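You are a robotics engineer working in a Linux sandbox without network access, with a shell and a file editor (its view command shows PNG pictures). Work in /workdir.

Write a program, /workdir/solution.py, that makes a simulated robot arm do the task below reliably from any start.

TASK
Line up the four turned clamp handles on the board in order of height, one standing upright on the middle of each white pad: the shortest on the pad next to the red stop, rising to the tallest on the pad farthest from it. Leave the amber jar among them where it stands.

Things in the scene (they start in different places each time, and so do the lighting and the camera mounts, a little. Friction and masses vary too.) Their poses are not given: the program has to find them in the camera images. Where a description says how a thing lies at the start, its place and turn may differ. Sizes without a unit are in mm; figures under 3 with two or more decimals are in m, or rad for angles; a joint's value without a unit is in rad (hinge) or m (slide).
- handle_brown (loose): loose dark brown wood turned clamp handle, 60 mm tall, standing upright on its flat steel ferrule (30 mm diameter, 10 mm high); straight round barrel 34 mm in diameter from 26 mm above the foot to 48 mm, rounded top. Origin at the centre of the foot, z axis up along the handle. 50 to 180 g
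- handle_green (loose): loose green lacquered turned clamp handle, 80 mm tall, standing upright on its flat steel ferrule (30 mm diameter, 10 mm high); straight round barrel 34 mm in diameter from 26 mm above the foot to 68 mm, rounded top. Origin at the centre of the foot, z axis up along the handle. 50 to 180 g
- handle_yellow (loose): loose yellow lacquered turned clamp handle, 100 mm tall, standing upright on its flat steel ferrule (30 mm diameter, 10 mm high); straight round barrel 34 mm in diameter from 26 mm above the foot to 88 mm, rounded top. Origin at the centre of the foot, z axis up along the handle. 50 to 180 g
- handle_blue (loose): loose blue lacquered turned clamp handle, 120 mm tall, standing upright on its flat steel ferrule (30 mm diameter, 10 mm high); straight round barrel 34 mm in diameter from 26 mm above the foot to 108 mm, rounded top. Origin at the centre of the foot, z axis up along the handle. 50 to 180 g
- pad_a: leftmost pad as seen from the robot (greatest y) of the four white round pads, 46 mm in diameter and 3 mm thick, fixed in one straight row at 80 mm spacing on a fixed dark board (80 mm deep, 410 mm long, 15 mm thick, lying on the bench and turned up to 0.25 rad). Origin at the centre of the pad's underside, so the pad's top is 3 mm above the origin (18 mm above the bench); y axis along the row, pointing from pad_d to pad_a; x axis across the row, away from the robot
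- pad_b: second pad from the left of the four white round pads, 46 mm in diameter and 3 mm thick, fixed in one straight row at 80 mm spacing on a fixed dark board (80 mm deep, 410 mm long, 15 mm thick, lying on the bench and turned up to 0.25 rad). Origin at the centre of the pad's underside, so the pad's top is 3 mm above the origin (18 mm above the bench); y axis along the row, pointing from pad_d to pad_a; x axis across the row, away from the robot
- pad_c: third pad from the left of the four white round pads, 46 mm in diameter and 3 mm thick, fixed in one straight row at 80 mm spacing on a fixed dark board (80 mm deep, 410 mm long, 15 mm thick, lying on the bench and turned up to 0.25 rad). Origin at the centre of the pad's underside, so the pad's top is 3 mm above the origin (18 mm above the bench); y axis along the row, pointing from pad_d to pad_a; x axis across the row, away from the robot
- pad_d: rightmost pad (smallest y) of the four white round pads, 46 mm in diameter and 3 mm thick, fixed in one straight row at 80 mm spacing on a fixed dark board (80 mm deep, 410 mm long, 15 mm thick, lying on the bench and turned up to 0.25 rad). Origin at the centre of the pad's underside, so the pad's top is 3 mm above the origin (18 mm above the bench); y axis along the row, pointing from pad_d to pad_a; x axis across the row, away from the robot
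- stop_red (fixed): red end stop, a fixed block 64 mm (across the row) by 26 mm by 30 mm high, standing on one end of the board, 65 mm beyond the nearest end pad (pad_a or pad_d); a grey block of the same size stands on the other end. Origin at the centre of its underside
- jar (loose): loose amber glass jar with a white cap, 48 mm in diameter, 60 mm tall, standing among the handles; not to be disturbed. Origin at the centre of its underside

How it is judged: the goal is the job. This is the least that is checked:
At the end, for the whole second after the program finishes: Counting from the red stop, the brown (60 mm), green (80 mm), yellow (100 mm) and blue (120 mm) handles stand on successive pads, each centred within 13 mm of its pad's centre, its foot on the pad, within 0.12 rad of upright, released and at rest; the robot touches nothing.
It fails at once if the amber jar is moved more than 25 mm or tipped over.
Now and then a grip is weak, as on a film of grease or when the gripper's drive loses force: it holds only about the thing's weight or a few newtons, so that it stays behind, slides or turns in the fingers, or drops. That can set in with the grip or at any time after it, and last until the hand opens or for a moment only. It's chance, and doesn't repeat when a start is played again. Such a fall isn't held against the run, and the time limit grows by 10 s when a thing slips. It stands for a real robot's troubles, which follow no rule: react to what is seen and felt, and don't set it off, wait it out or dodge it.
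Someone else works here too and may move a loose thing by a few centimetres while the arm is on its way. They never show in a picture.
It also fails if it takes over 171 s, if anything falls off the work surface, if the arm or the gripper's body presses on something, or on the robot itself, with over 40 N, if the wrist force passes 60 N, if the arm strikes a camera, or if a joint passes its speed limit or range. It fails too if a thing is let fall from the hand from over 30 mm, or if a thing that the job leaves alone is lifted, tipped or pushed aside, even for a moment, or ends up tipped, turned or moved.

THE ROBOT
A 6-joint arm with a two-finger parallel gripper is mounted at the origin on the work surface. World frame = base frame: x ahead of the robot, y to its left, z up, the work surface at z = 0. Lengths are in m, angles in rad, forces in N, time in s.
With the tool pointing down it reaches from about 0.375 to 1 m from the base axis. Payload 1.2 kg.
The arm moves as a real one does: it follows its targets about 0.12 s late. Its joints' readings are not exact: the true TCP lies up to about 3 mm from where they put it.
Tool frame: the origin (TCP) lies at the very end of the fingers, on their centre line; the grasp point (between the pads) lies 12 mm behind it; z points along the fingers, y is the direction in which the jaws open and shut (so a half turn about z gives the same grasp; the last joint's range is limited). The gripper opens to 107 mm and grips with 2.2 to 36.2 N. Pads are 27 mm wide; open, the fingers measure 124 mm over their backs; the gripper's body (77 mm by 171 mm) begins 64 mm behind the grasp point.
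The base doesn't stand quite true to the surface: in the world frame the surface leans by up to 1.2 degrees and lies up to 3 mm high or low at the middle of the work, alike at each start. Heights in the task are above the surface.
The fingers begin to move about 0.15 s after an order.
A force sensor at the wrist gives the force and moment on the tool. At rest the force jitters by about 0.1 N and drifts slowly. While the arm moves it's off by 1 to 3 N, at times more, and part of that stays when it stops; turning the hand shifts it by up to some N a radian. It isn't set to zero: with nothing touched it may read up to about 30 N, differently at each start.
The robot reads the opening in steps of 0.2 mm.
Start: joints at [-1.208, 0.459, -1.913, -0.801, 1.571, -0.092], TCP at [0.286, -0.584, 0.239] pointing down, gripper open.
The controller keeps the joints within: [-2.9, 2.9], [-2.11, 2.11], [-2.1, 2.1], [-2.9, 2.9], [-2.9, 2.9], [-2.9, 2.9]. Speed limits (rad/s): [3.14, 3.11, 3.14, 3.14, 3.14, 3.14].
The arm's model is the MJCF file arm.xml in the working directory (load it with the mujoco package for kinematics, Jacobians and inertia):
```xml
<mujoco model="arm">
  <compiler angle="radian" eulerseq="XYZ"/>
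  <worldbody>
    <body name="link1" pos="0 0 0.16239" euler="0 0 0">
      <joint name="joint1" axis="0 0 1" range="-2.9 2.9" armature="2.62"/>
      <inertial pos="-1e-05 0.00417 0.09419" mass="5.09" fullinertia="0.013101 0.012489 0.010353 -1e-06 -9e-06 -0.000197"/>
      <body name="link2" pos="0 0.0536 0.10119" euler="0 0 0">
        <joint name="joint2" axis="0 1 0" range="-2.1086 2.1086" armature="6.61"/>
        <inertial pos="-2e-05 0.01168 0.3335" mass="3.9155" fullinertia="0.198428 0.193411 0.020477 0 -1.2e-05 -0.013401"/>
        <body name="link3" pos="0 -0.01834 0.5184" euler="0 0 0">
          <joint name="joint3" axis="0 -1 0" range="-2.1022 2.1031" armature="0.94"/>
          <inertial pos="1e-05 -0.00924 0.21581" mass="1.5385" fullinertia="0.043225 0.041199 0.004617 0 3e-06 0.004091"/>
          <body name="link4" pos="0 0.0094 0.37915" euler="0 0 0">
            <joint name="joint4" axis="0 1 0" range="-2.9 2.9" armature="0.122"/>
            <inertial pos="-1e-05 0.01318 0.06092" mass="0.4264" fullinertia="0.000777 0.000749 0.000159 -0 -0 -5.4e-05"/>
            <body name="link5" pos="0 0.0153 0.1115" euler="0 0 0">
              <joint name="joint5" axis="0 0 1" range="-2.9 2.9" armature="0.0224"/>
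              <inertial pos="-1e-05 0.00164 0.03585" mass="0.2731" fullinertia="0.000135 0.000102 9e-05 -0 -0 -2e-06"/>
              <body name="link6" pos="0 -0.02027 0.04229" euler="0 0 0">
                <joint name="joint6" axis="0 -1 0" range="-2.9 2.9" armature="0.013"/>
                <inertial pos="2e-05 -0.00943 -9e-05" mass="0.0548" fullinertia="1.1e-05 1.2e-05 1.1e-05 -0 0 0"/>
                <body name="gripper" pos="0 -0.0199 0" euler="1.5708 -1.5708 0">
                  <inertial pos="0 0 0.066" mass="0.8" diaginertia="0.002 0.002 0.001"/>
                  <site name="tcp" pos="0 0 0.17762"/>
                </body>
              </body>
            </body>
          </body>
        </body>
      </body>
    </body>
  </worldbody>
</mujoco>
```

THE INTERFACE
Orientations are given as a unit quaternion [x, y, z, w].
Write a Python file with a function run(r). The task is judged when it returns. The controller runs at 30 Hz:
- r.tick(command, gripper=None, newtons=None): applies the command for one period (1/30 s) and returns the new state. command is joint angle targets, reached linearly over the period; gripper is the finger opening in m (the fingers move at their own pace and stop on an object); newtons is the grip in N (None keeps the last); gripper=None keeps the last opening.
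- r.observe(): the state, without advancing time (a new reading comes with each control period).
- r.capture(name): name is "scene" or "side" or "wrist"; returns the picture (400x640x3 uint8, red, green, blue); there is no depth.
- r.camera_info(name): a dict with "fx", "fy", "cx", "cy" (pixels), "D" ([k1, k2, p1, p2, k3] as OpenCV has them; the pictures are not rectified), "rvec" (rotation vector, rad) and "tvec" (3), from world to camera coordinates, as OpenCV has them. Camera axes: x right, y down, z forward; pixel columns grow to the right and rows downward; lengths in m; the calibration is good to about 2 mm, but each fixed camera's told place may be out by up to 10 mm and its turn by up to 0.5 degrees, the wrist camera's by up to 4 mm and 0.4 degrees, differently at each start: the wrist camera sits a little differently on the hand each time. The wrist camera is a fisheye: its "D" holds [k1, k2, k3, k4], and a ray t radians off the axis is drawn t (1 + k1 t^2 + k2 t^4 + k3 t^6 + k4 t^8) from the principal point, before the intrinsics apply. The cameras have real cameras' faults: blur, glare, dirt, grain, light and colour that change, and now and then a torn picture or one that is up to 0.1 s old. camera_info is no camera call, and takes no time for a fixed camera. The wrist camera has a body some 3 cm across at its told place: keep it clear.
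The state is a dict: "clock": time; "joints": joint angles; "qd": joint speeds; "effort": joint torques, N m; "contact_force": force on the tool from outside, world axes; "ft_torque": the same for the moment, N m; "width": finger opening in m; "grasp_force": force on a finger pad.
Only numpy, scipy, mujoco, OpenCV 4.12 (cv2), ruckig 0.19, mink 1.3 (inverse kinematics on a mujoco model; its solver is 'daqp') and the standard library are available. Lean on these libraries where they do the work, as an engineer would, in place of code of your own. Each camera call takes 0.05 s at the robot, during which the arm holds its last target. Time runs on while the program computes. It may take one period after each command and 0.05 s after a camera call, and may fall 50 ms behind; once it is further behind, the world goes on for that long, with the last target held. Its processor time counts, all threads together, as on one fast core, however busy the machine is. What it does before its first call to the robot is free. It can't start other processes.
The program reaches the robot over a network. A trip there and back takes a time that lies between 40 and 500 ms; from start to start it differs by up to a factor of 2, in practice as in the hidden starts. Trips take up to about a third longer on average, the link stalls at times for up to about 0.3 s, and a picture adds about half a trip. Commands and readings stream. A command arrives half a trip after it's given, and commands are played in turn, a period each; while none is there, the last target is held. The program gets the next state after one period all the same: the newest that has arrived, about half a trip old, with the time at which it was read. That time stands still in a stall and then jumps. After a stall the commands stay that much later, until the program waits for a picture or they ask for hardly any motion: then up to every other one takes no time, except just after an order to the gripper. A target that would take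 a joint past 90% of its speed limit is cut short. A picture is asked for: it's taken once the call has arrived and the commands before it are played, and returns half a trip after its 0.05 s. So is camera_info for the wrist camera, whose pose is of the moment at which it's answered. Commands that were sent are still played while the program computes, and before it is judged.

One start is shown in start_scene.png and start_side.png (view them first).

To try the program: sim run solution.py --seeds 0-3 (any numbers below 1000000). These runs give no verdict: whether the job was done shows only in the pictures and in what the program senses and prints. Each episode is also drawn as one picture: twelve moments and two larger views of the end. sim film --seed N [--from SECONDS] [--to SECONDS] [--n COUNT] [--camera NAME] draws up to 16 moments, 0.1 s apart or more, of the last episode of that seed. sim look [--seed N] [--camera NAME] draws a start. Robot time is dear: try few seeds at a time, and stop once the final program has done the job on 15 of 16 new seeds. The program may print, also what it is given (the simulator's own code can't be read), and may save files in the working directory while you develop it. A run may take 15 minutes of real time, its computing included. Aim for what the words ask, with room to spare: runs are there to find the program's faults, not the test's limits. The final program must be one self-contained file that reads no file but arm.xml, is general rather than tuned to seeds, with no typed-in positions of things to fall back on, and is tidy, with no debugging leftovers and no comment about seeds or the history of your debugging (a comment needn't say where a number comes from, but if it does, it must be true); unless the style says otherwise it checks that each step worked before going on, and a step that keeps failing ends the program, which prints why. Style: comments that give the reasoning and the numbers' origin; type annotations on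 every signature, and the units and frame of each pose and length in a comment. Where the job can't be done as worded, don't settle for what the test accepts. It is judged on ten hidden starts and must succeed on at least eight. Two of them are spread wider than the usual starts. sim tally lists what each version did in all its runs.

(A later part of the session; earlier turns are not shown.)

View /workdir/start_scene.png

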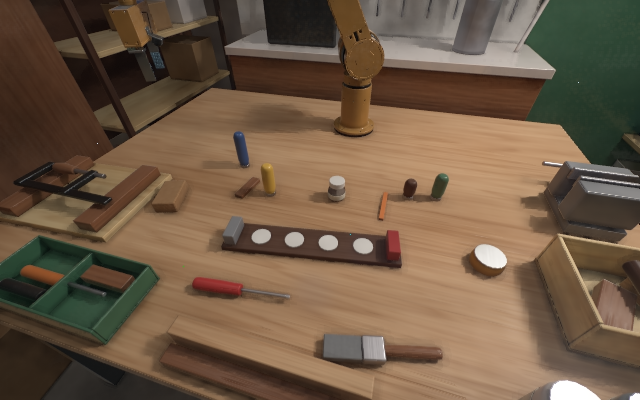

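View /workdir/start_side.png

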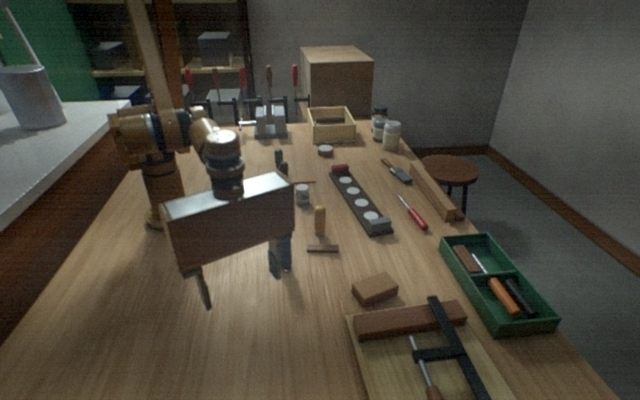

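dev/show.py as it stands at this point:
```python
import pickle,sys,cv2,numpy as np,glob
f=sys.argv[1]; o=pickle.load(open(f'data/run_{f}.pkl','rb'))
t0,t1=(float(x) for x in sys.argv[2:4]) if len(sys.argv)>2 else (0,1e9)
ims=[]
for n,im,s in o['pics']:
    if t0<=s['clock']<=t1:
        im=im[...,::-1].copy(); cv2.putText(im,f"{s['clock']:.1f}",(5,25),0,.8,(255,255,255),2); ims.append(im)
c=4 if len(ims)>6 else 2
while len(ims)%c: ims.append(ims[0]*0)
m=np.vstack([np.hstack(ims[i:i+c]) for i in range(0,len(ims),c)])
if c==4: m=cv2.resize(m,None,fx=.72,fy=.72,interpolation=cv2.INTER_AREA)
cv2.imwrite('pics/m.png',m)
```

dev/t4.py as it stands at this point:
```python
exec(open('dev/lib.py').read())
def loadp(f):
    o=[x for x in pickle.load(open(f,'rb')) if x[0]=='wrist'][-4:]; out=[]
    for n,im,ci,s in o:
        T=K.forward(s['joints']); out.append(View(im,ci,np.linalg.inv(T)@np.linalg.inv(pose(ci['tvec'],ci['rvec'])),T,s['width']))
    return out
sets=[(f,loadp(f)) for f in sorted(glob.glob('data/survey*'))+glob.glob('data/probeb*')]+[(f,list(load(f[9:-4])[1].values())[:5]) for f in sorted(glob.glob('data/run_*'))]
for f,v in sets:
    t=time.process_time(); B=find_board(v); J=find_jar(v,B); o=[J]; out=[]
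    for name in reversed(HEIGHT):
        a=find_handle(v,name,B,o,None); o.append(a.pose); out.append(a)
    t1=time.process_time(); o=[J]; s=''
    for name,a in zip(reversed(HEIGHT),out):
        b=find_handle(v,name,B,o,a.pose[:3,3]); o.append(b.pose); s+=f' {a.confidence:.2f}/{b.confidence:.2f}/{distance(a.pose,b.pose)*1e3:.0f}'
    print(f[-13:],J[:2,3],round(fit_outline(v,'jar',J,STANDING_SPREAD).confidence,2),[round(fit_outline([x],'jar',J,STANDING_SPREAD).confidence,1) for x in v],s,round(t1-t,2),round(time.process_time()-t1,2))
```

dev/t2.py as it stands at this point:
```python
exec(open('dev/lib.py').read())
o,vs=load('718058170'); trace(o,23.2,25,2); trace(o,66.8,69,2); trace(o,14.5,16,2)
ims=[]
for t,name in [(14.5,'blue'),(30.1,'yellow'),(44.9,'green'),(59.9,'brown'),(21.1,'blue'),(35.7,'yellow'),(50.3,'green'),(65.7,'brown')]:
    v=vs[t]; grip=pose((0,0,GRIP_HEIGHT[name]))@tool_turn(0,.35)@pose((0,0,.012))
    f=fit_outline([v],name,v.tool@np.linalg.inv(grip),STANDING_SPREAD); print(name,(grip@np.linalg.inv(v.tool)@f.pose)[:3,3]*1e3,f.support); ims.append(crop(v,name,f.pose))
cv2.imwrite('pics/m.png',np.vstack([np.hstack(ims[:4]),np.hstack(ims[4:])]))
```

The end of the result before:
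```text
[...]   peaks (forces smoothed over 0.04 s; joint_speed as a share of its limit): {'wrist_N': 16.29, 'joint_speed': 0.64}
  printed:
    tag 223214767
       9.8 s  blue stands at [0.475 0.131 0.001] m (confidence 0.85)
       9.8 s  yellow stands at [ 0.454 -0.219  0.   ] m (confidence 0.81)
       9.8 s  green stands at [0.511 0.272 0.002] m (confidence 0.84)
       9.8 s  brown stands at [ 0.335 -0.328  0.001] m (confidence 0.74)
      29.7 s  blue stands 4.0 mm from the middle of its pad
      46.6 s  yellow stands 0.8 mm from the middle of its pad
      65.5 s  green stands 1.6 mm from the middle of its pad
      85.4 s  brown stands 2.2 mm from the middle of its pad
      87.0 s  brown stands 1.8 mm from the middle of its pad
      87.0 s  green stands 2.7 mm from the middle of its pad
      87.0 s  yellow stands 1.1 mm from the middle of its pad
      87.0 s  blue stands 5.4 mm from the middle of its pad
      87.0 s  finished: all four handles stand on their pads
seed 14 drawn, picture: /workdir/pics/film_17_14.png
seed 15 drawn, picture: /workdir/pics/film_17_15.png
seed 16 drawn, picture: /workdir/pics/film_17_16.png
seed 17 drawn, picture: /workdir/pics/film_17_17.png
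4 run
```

```bash
cd /workdir; python dev/show.py 223164259 0 10.5; cp pics/m.png pics/m1.png; python dev/show.py 223164054 63 82
```

View /workdir/pics/m1.png

View /workdir/pics/m.png

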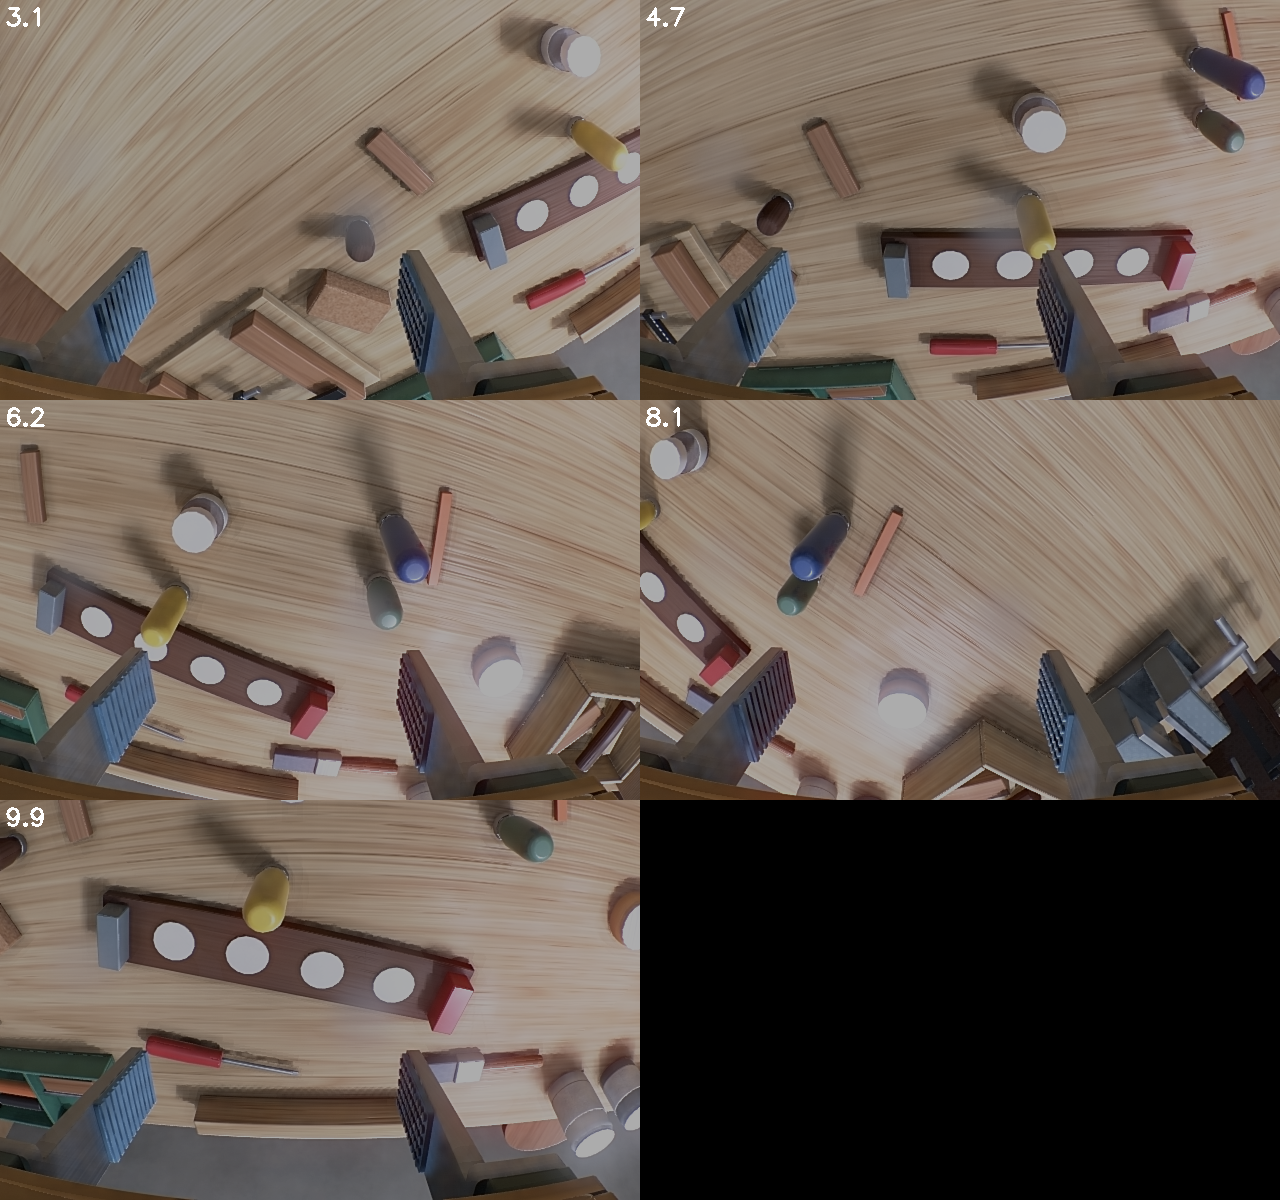

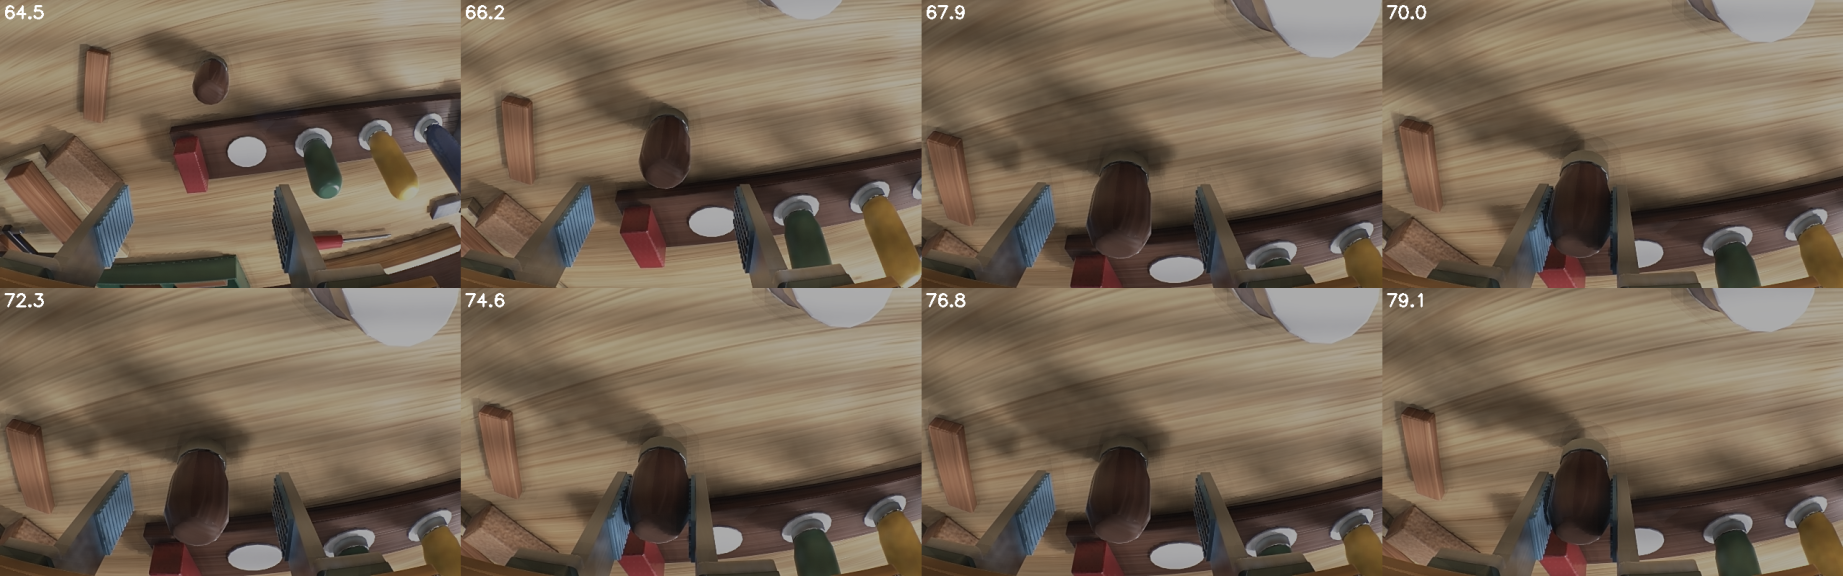

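```bash
cd /workdir; cat >> dev/lib.py <<'E'
def episodes():
    """per run: views, board, and per grip: name, close time, open time, nominal load, foot"""
    for f in sorted(glob.glob('data/run_*')):
        tag=f[9:-4]
        if tag in SKIP: continue
        o,vs=load(tag); B=find_board(list(vs.values())[:5]); grips_=[]; cur=None
        for c,g,s in o['states']:
            if g==0.0: cur=[s['clock'],K.forward(c)]
            elif g is not None and cur: 
                T=cur[1]; h=apply(T,(0,0,-.012))[2]-(B[2,3]-.019); end=apply(K.forward(c),(0,0,-.012))
                name=min(HEIGHT,key=lambda n:min(abs(h-x) for x in ([grips(n,False)[0][1][2,3]+.011],[grips(n,False)[0][1][2,3]+.029])[h>0 and bool(over_board(B,T[:3,3]))]))
                grips_.append((name,cur[0],s['clock'],T,end)); cur=None
        yield tag,o,vs,B,grips_
SKIP=set()
E
cat > dev/t6.py <<'E'
exec(open('dev/lib.py').read())
ims=[]
for tag,o,vs,B,G in episodes():
    for name,t0,t1,T,end in G:
        gp=apply(T,(0,0,-.012)); z=T[:3,2]; yaw=np.arctan2(-T[0,1],T[1,1])
        before=[v for t,v in vs.items() if t<t0+.05][-1]
        f=fit_handle([before],name,pose(gp-(0,0,grips(name,False)[0][1][2,3]+.011),(0,0,yaw)),CLOSE_SPREAD)
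        L=np.linalg.inv(T)@f.pose; s=''
        for t,v in vs.items():
            if t0+.3<t<t1:
                same=fit_handle([v],name,v.tool@L,HELD_SPREAD); seen=track_load(v,name,L)
                d=(np.linalg.inv(v.tool@L)@same.pose)[:3,3]*1e3
                e=-1 if seen is None else distance(seen,L)*1e3
                s+=f' | {t} {d.round(1)} {same.confidence:.2f} -> {e:.1f}'
                if e>3.5 or e<0: ims.append(np.hstack([crop(v,name,same.pose,2,120,230),crop(v,name,v.tool@(L if seen is None else seen),2,120,230)]))
        print(tag,name,f'{f.confidence:.2f}',s)
ims=ims[:12]
while len(ims)%4: ims.append(ims[0]*0)
cv2.imwrite('pics/m.png',np.vstack([np.hstack(ims[i:i+4]) for i in range(0,len(ims),4)]))
E
python dev/t6.py
```

View /workdir/pics/m.png

```text
223164054 blue 0.82  | 18.6 [0.1 0.1 0. ] 0.83 -> 0.2 | 21.2 [-0.1  0.1 -0.1] 0.85 -> 0.1
223164054 yellow 0.77  | 33.9 [ 0.  -0.3  0.1] 0.69 -> 0.3 | 37.7 [-0.1 -0.1  0.3] 0.77 -> 0.3
223164054 green 0.80  | 52.3 [-0.1  0.2  1.1] 0.53 -> 1.1 | 56.9 [-0.   0.   0.7] 0.55 -> 0.7
223164054 brown 0.62  | 70.0 [-0.3 -0.6  0.1] 0.49 -> 3.9
223164054 brown 0.61  | 74.6 [-0.1 -0.6 -1.4] 0.50 -> 1.6
223164054 brown 0.64  | 79.1 [-0.3 -0.6  0.3] 0.52 -> 10.5
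223164054 brown 0.67  | 98.6 [-0.3 -0.9 -0.1] 0.63 -> 0.9 | 102.0 [ 0.2 -0.   0.8] 0.71 -> 0.8
223164259 blue 0.75  | 19.9 [-0.4 -3.7 -0.1] 0.69 -> 3.7 | 24.2 [-0.3 -3.3 -2.8] 0.51 -> 19.3
223164259 blue 0.85  | 37.4 [-0.2 -2.  -0.3] 0.68 -> 2.0 | 39.1 [ 0. -2.  0.] 0.71 -> 2.0
223164259 yellow 0.81  | 51.9 [-0.1 -3.   0.8] 0.80 -> 3.1 | 54.8 [-0.1 -3.3  0.5] 0.64 -> 3.3
223164259 brown 0.74  | 69.3 [-0.4 -3.6 -0.5] 0.61 -> 8.0
223164259 brown 0.73  | 74.1 [-0.4 -3.6 -0.6] 0.62 -> 3.7 | 79.2 [-0.2 -3.4  1.1] 0.66 -> 3.6
223175555 blue 0.85  | 18.4 [-0.1  0.8  1. ] 0.81 -> 1.3 | 23.8 [-0.2  0.8  1.3] 0.79 -> 1.5
223175555 yellow 0.77  | 37.2 [-0.1  1.3  0.3] 0.72 -> 1.4 | 41.0 [-0.3  1.4  0.7] 0.73 -> 1.6
223175555 green 0.78  | 54.2 [-0.   1.4  0.6] 0.59 -> 1.5 | 56.8 [-0.1  1.7  0.4] 0.61 -> 1.7
223175555 brown 0.67  | 69.6 [-0.4  1.4  0.6] 0.61 -> 5.2
223175555 brown 0.68  | 74.1 [-0.3  1.4  0.6] 0.63 -> 1.6 | 77.8 [-0.   1.9  1.4] 0.75 -> 2.3
223214767 blue 0.76  | 20.1 [-0.1  0.2  0.6] 0.76 -> 0.6 | 24.1 [-0.4 -0.2  0.5] 0.67 -> 0.7
223214767 yellow 0.81  | 37.4 [-0.1  0.2  0.2] 0.77 -> 0.3 | 40.8 [-0.2  0.   0.4] 0.76 -> 0.5
223214767 green 0.75  | 54.9 [-0.1  1.   0.9] 0.55 -> 1.4 | 58.8 [-0.2  0.5  0.3] 0.65 -> 0.6
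223214767 brown 0.73  | 74.1 [-0.2 -1.5  0.2] 0.63 -> 1.5 | 79.2 [-0.2  1.2  0.3] 0.51 -> 5.2
718058170 blue 0.80  | 16.1 [ 0.  -0.1  0.4] 0.72 -> 0.4 | 18.0 [ 0.1 -0.1 -0.6] 0.71 -> 0.6 | 21.1 [ 0.2 -0.  -3.2] 0.73 -> 3.2
718058170 yellow 0.86  | 31.6 [0.  0.  0.2] 0.67 -> 0.2 | 33.5 [-0.  -0.1  0.2] 0.70 -> 0.2 | 35.7 [-0.3 -0.1 -4.2] 0.66 -> 4.2
718058170 green 0.82  | 46.7 [-0.1  0.6  0.9] 0.63 -> 1.1 | 48.1 [-0.1  0.6  0.6] 0.63 -> 0.9 | 50.3 [-0.1  0.5 -3.6] 0.69 -> 3.7
718058170 brown 0.70  | 61.6 [-0.3  1.2  0.7] 0.66 -> 1.4 | 63.1 [-0.4  0.6  0.3] 0.64 -> 0.7 | 65.7 [-0.4  0.1 -0.3] 0.57 -> 0.5
839218146 blue 0.84  | 17.1 [0.1 1.9 0.2] 0.82 -> 1.9 | 18.7 [-0.   1.8  0.3] 0.82 -> 1.8 | 23.3 [ 0.1  1.6 -0.5] 0.73 -> 1.7
839218146 yellow 0.89  | 34.6 [-0.   2.2  0.2] 0.77 -> 2.2 | 36.2 [-0.   2.3  0.1] 0.77 -> 2.3 | 39.8 [-0.1  2.2 -0.2] 0.72 -> 2.2
839218146 green 0.80  | 51.4 [-0.1  2.7  2.3] 0.49 -> 5.2 | 53.0 [-0.1  2.6  2.3] 0.57 -> 3.5 | 55.8 [-0.1  2.7  2.4] 0.63 -> 3.6
839218146 brown 0.75  | 67.7 [-0.3  1.6  1.1] 0.45 -> 31.3 | 69.2 [-0.3  2.   0. ] 0.58 -> 2.0 | 72.2 [0.  2.5 1.4] 0.69 -> 2.8
839218177 blue 0.85  | 15.9 [-0.  -2.2 -1.8] 0.68 -> 2.9 | 17.4 [ 0.  -1.5 -2.5] 0.76 -> 2.9 | 20.7 [-0.  -2.  -0.5] 0.78 -> 2.1
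839218177 yellow 0.84  | 31.4 [-0.3 -2.3  0.7] 0.81 -> 2.5 | 33.3 [-0.2 -2.1  0.5] 0.83 -> 2.2 | 36.1 [ 0.  -2.4  0.1] 0.79 -> 2.4
839218177 green 0.79  | 47.4 [-0.1 -2.5  0.8] 0.65 -> 2.7 | 48.9 [-0.3 -2.7  1.6] 0.57 -> 3.1 | 50.6 [-0.4 -2.1  0.8] 0.53 -> 2.2
839218177 brown 0.71  | 61.9 [-0.3 -2.2 -0.3] 0.53 -> 8.8 | 63.3 [-0.4 -2.3 -0.3] 0.55 -> 5.8 | 66.8 [-0.2 -2.9  1.2] 0.53 -> 3.1
839375052 blue 0.84  | 16.6 [-0.  -0.1 -0.4] 0.79 -> 0.4 | 18.6 [ 0.1 -0.1 -1.1] 0.83 -> 1.1 | 22.9 [-0.1  0.2  0.3] 0.82 -> 0.4
839375052 yellow 0.87  | 34.1 [-0.1 -0.1  0.3] 0.79 -> 0.3 | 35.5 [-0.3 -0.3  0.3] 0.78 -> 0.5 | 37.4 [-0.1 -0.3  0.2] 0.76 -> 0.4
839375052 green 0.78  | 48.5 [-0.4  0.1  0.7] 0.53 -> 0.8 | 50.0 [-0.4  0.   0.7] 0.58 -> 0.8 | 52.6 [-0.5  0.   1. ] 0.43 -> 13.1
839375052 brown 0.66  | 65.3 [-0.2  0.4  1. ] 0.36 -> 14.5 | 67.4 [-0.3 -0.4 -0.6] 0.48 -> 10.0 | 70.9 [-0.3 -1.3  0.5] 0.49 -> 13.6
839441769 blue 0.80  | 16.0 [0.2 1.5 0.5] 0.73 -> 1.6 | 17.8 [ 0.   1.9 -0.5] 0.81 -> 2.0 | 20.3 [ 0.2  1.8 -1.2] 0.82 -> 2.1
839441769 yellow 0.79  | 31.4 [-0.1  1.3  0.3] 0.76 -> 1.3 | 32.9 [ 0.   1.3 -0.1] 0.76 -> 1.3 | 35.1 [-0.3  1.5  0.4] 0.70 -> 1.6
839441769 green 0.77  | 46.5 [-0.3  1.5  1.2] 0.49 -> 3.1 | 48.0 [-0.3  1.6  1.3] 0.56 -> 3.2 | 51.2 [-0.5  1.7  1.2] 0.59 -> 2.1
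839441769 brown 0.59  | 64.3 [-0.3 -0.3  2. ] 0.47 -> 31.3 | 65.7 [-0.4 -0.1  1.8] 0.59 -> 1.9 | 69.8 [-0.4  0.6  1.9] 0.54 -> 2.0
```

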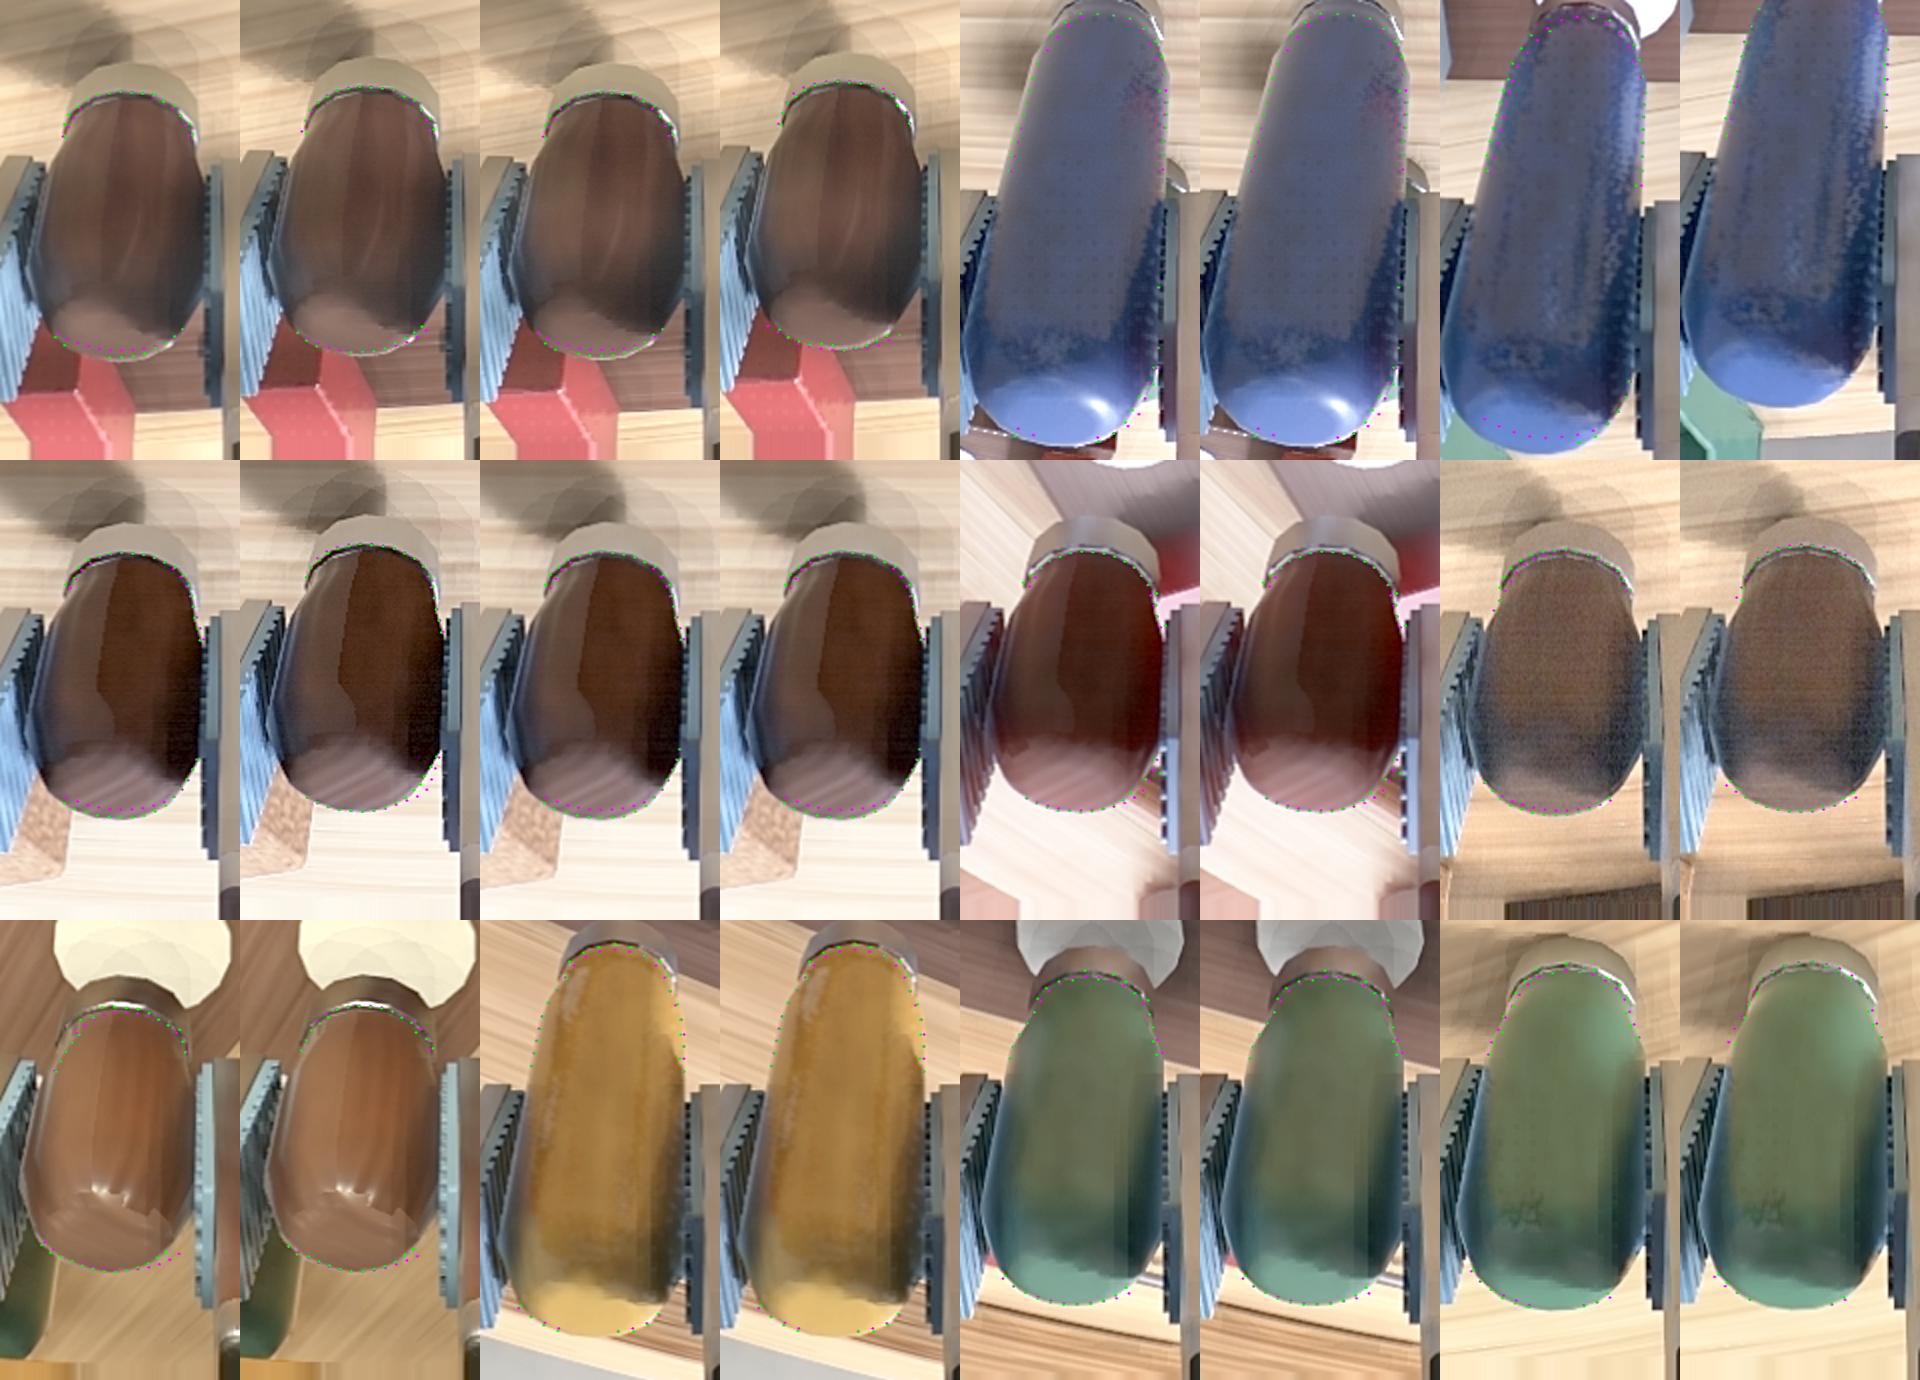

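```bash
cd /workdir; cat > dev/t7.py <<'E'
exec(open('dev/lib.py').read())
D=[]
for tag,o,vs,B,G in episodes():
    for name,t0,t1,T,end in G:
        gp=apply(T,(0,0,-.012)); yaw=np.arctan2(-T[0,1],T[1,1])
        before=[v for t,v in vs.items() if t<t0+.05][-1]
        foot=gp-(0,0,grips(name,False)[0][1][2,3]+.011)
        D.append((name,before,pose(foot,(0,0,yaw)),B[2,3]-.018))
def ev(p):
    rn,rf,rm,zm,rb=p
    for n,H in HEIGHT.items(): SHAPE[n]=[rings([(rn,.01),(rb,.026),(rb,H-.012),(rm,H-zm),(rf,H)])]
    F=[fit_outline([v],n,T,CLOSE_SPREAD) for n,v,T,z in D]
    return np.mean([f.confidence for f in F]),[round(np.mean([f.pose[2,3]-d[3] for f,d in zip(F,D) if d[0]==n])*1e3,1) for n in HEIGHT]
p=np.array([.013,.009,.0146,.0034,.017]); best=ev(p); print(best)
for it in range(3):
    for i,st in enumerate([.0005,.0007,.0005,.001,.0002]):
        for sg in (1,-1):
            q=p.copy(); q[i]+=sg*st; e=ev(q)
            if e[0]>best[0]: p,best=q,e; print(p*1e3,best); break
E
python dev/t7.py
```

```text
(np.float64(0.7626118143062968), [np.float64(-4.5), np.float64(-3.0), np.float64(-3.1), np.float64(-2.9)])
[13.5  9.  14.6  3.4 17. ] (np.float64(0.785900695447773), [np.float64(-4.5), np.float64(-3.0), np.float64(-3.0), np.float64(-3.1)])
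[13.5  9.7 14.6  3.4 17. ] (np.float64(0.7921672917641346), [np.float64(-4.4), np.float64(-3.0), np.float64(-3.1), np.float64(-3.1)])
[13.5  9.7 14.1  3.4 17. ] (np.float64(0.8192184979781892), [np.float64(-3.8), np.float64(-2.4), np.float64(-2.5), np.float64(-2.3)])
[13.5  9.7 14.1  2.4 17. ] (np.float64(0.822741382693639), [np.float64(-4.7), np.float64(-3.2), np.float64(-3.3), np.float64(-3.1)])
[13.5  9.7 14.1  2.4 16.8] (np.float64(0.827465400386045), [np.float64(-4.1), np.float64(-2.7), np.float64(-2.7), np.float64(-2.6)])
[14.   9.7 14.1  2.4 16.8] (np.float64(0.827901783863769), [np.float64(-4.4), np.float64(-2.8), np.float64(-2.7), np.float64(-2.7)])
[14.  10.4 14.1  2.4 16.8] (np.float64(0.8280556614335127), [np.float64(-4.5), np.float64(-2.8), np.float64(-2.8), np.float64(-2.6)])
[14.  10.4 13.6  2.4 16.8] (np.float64(0.8605898044500182), [np.float64(-4.1), np.float64(-2.1), np.float64(-2.2), np.float64(-1.9)])
[14.  10.4 13.6  3.4 16.8] (np.float64(0.8669797769845233), [np.float64(-3.7), np.float64(-1.4), np.float64(-1.5), np.float64(-1.1)])
[14.  11.1 13.6  3.4 16.8] (np.float64(0.8709307600982886), [np.float64(-4.1), np.float64(-1.6), np.float64(-1.6), np.float64(-1.3)])
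[14.  11.1 13.6  4.4 16.8] (np.float64(0.871430033731822), [np.float64(-4.0), np.float64(-1.1), np.float64(-1.0), np.float64(-0.7)])
```

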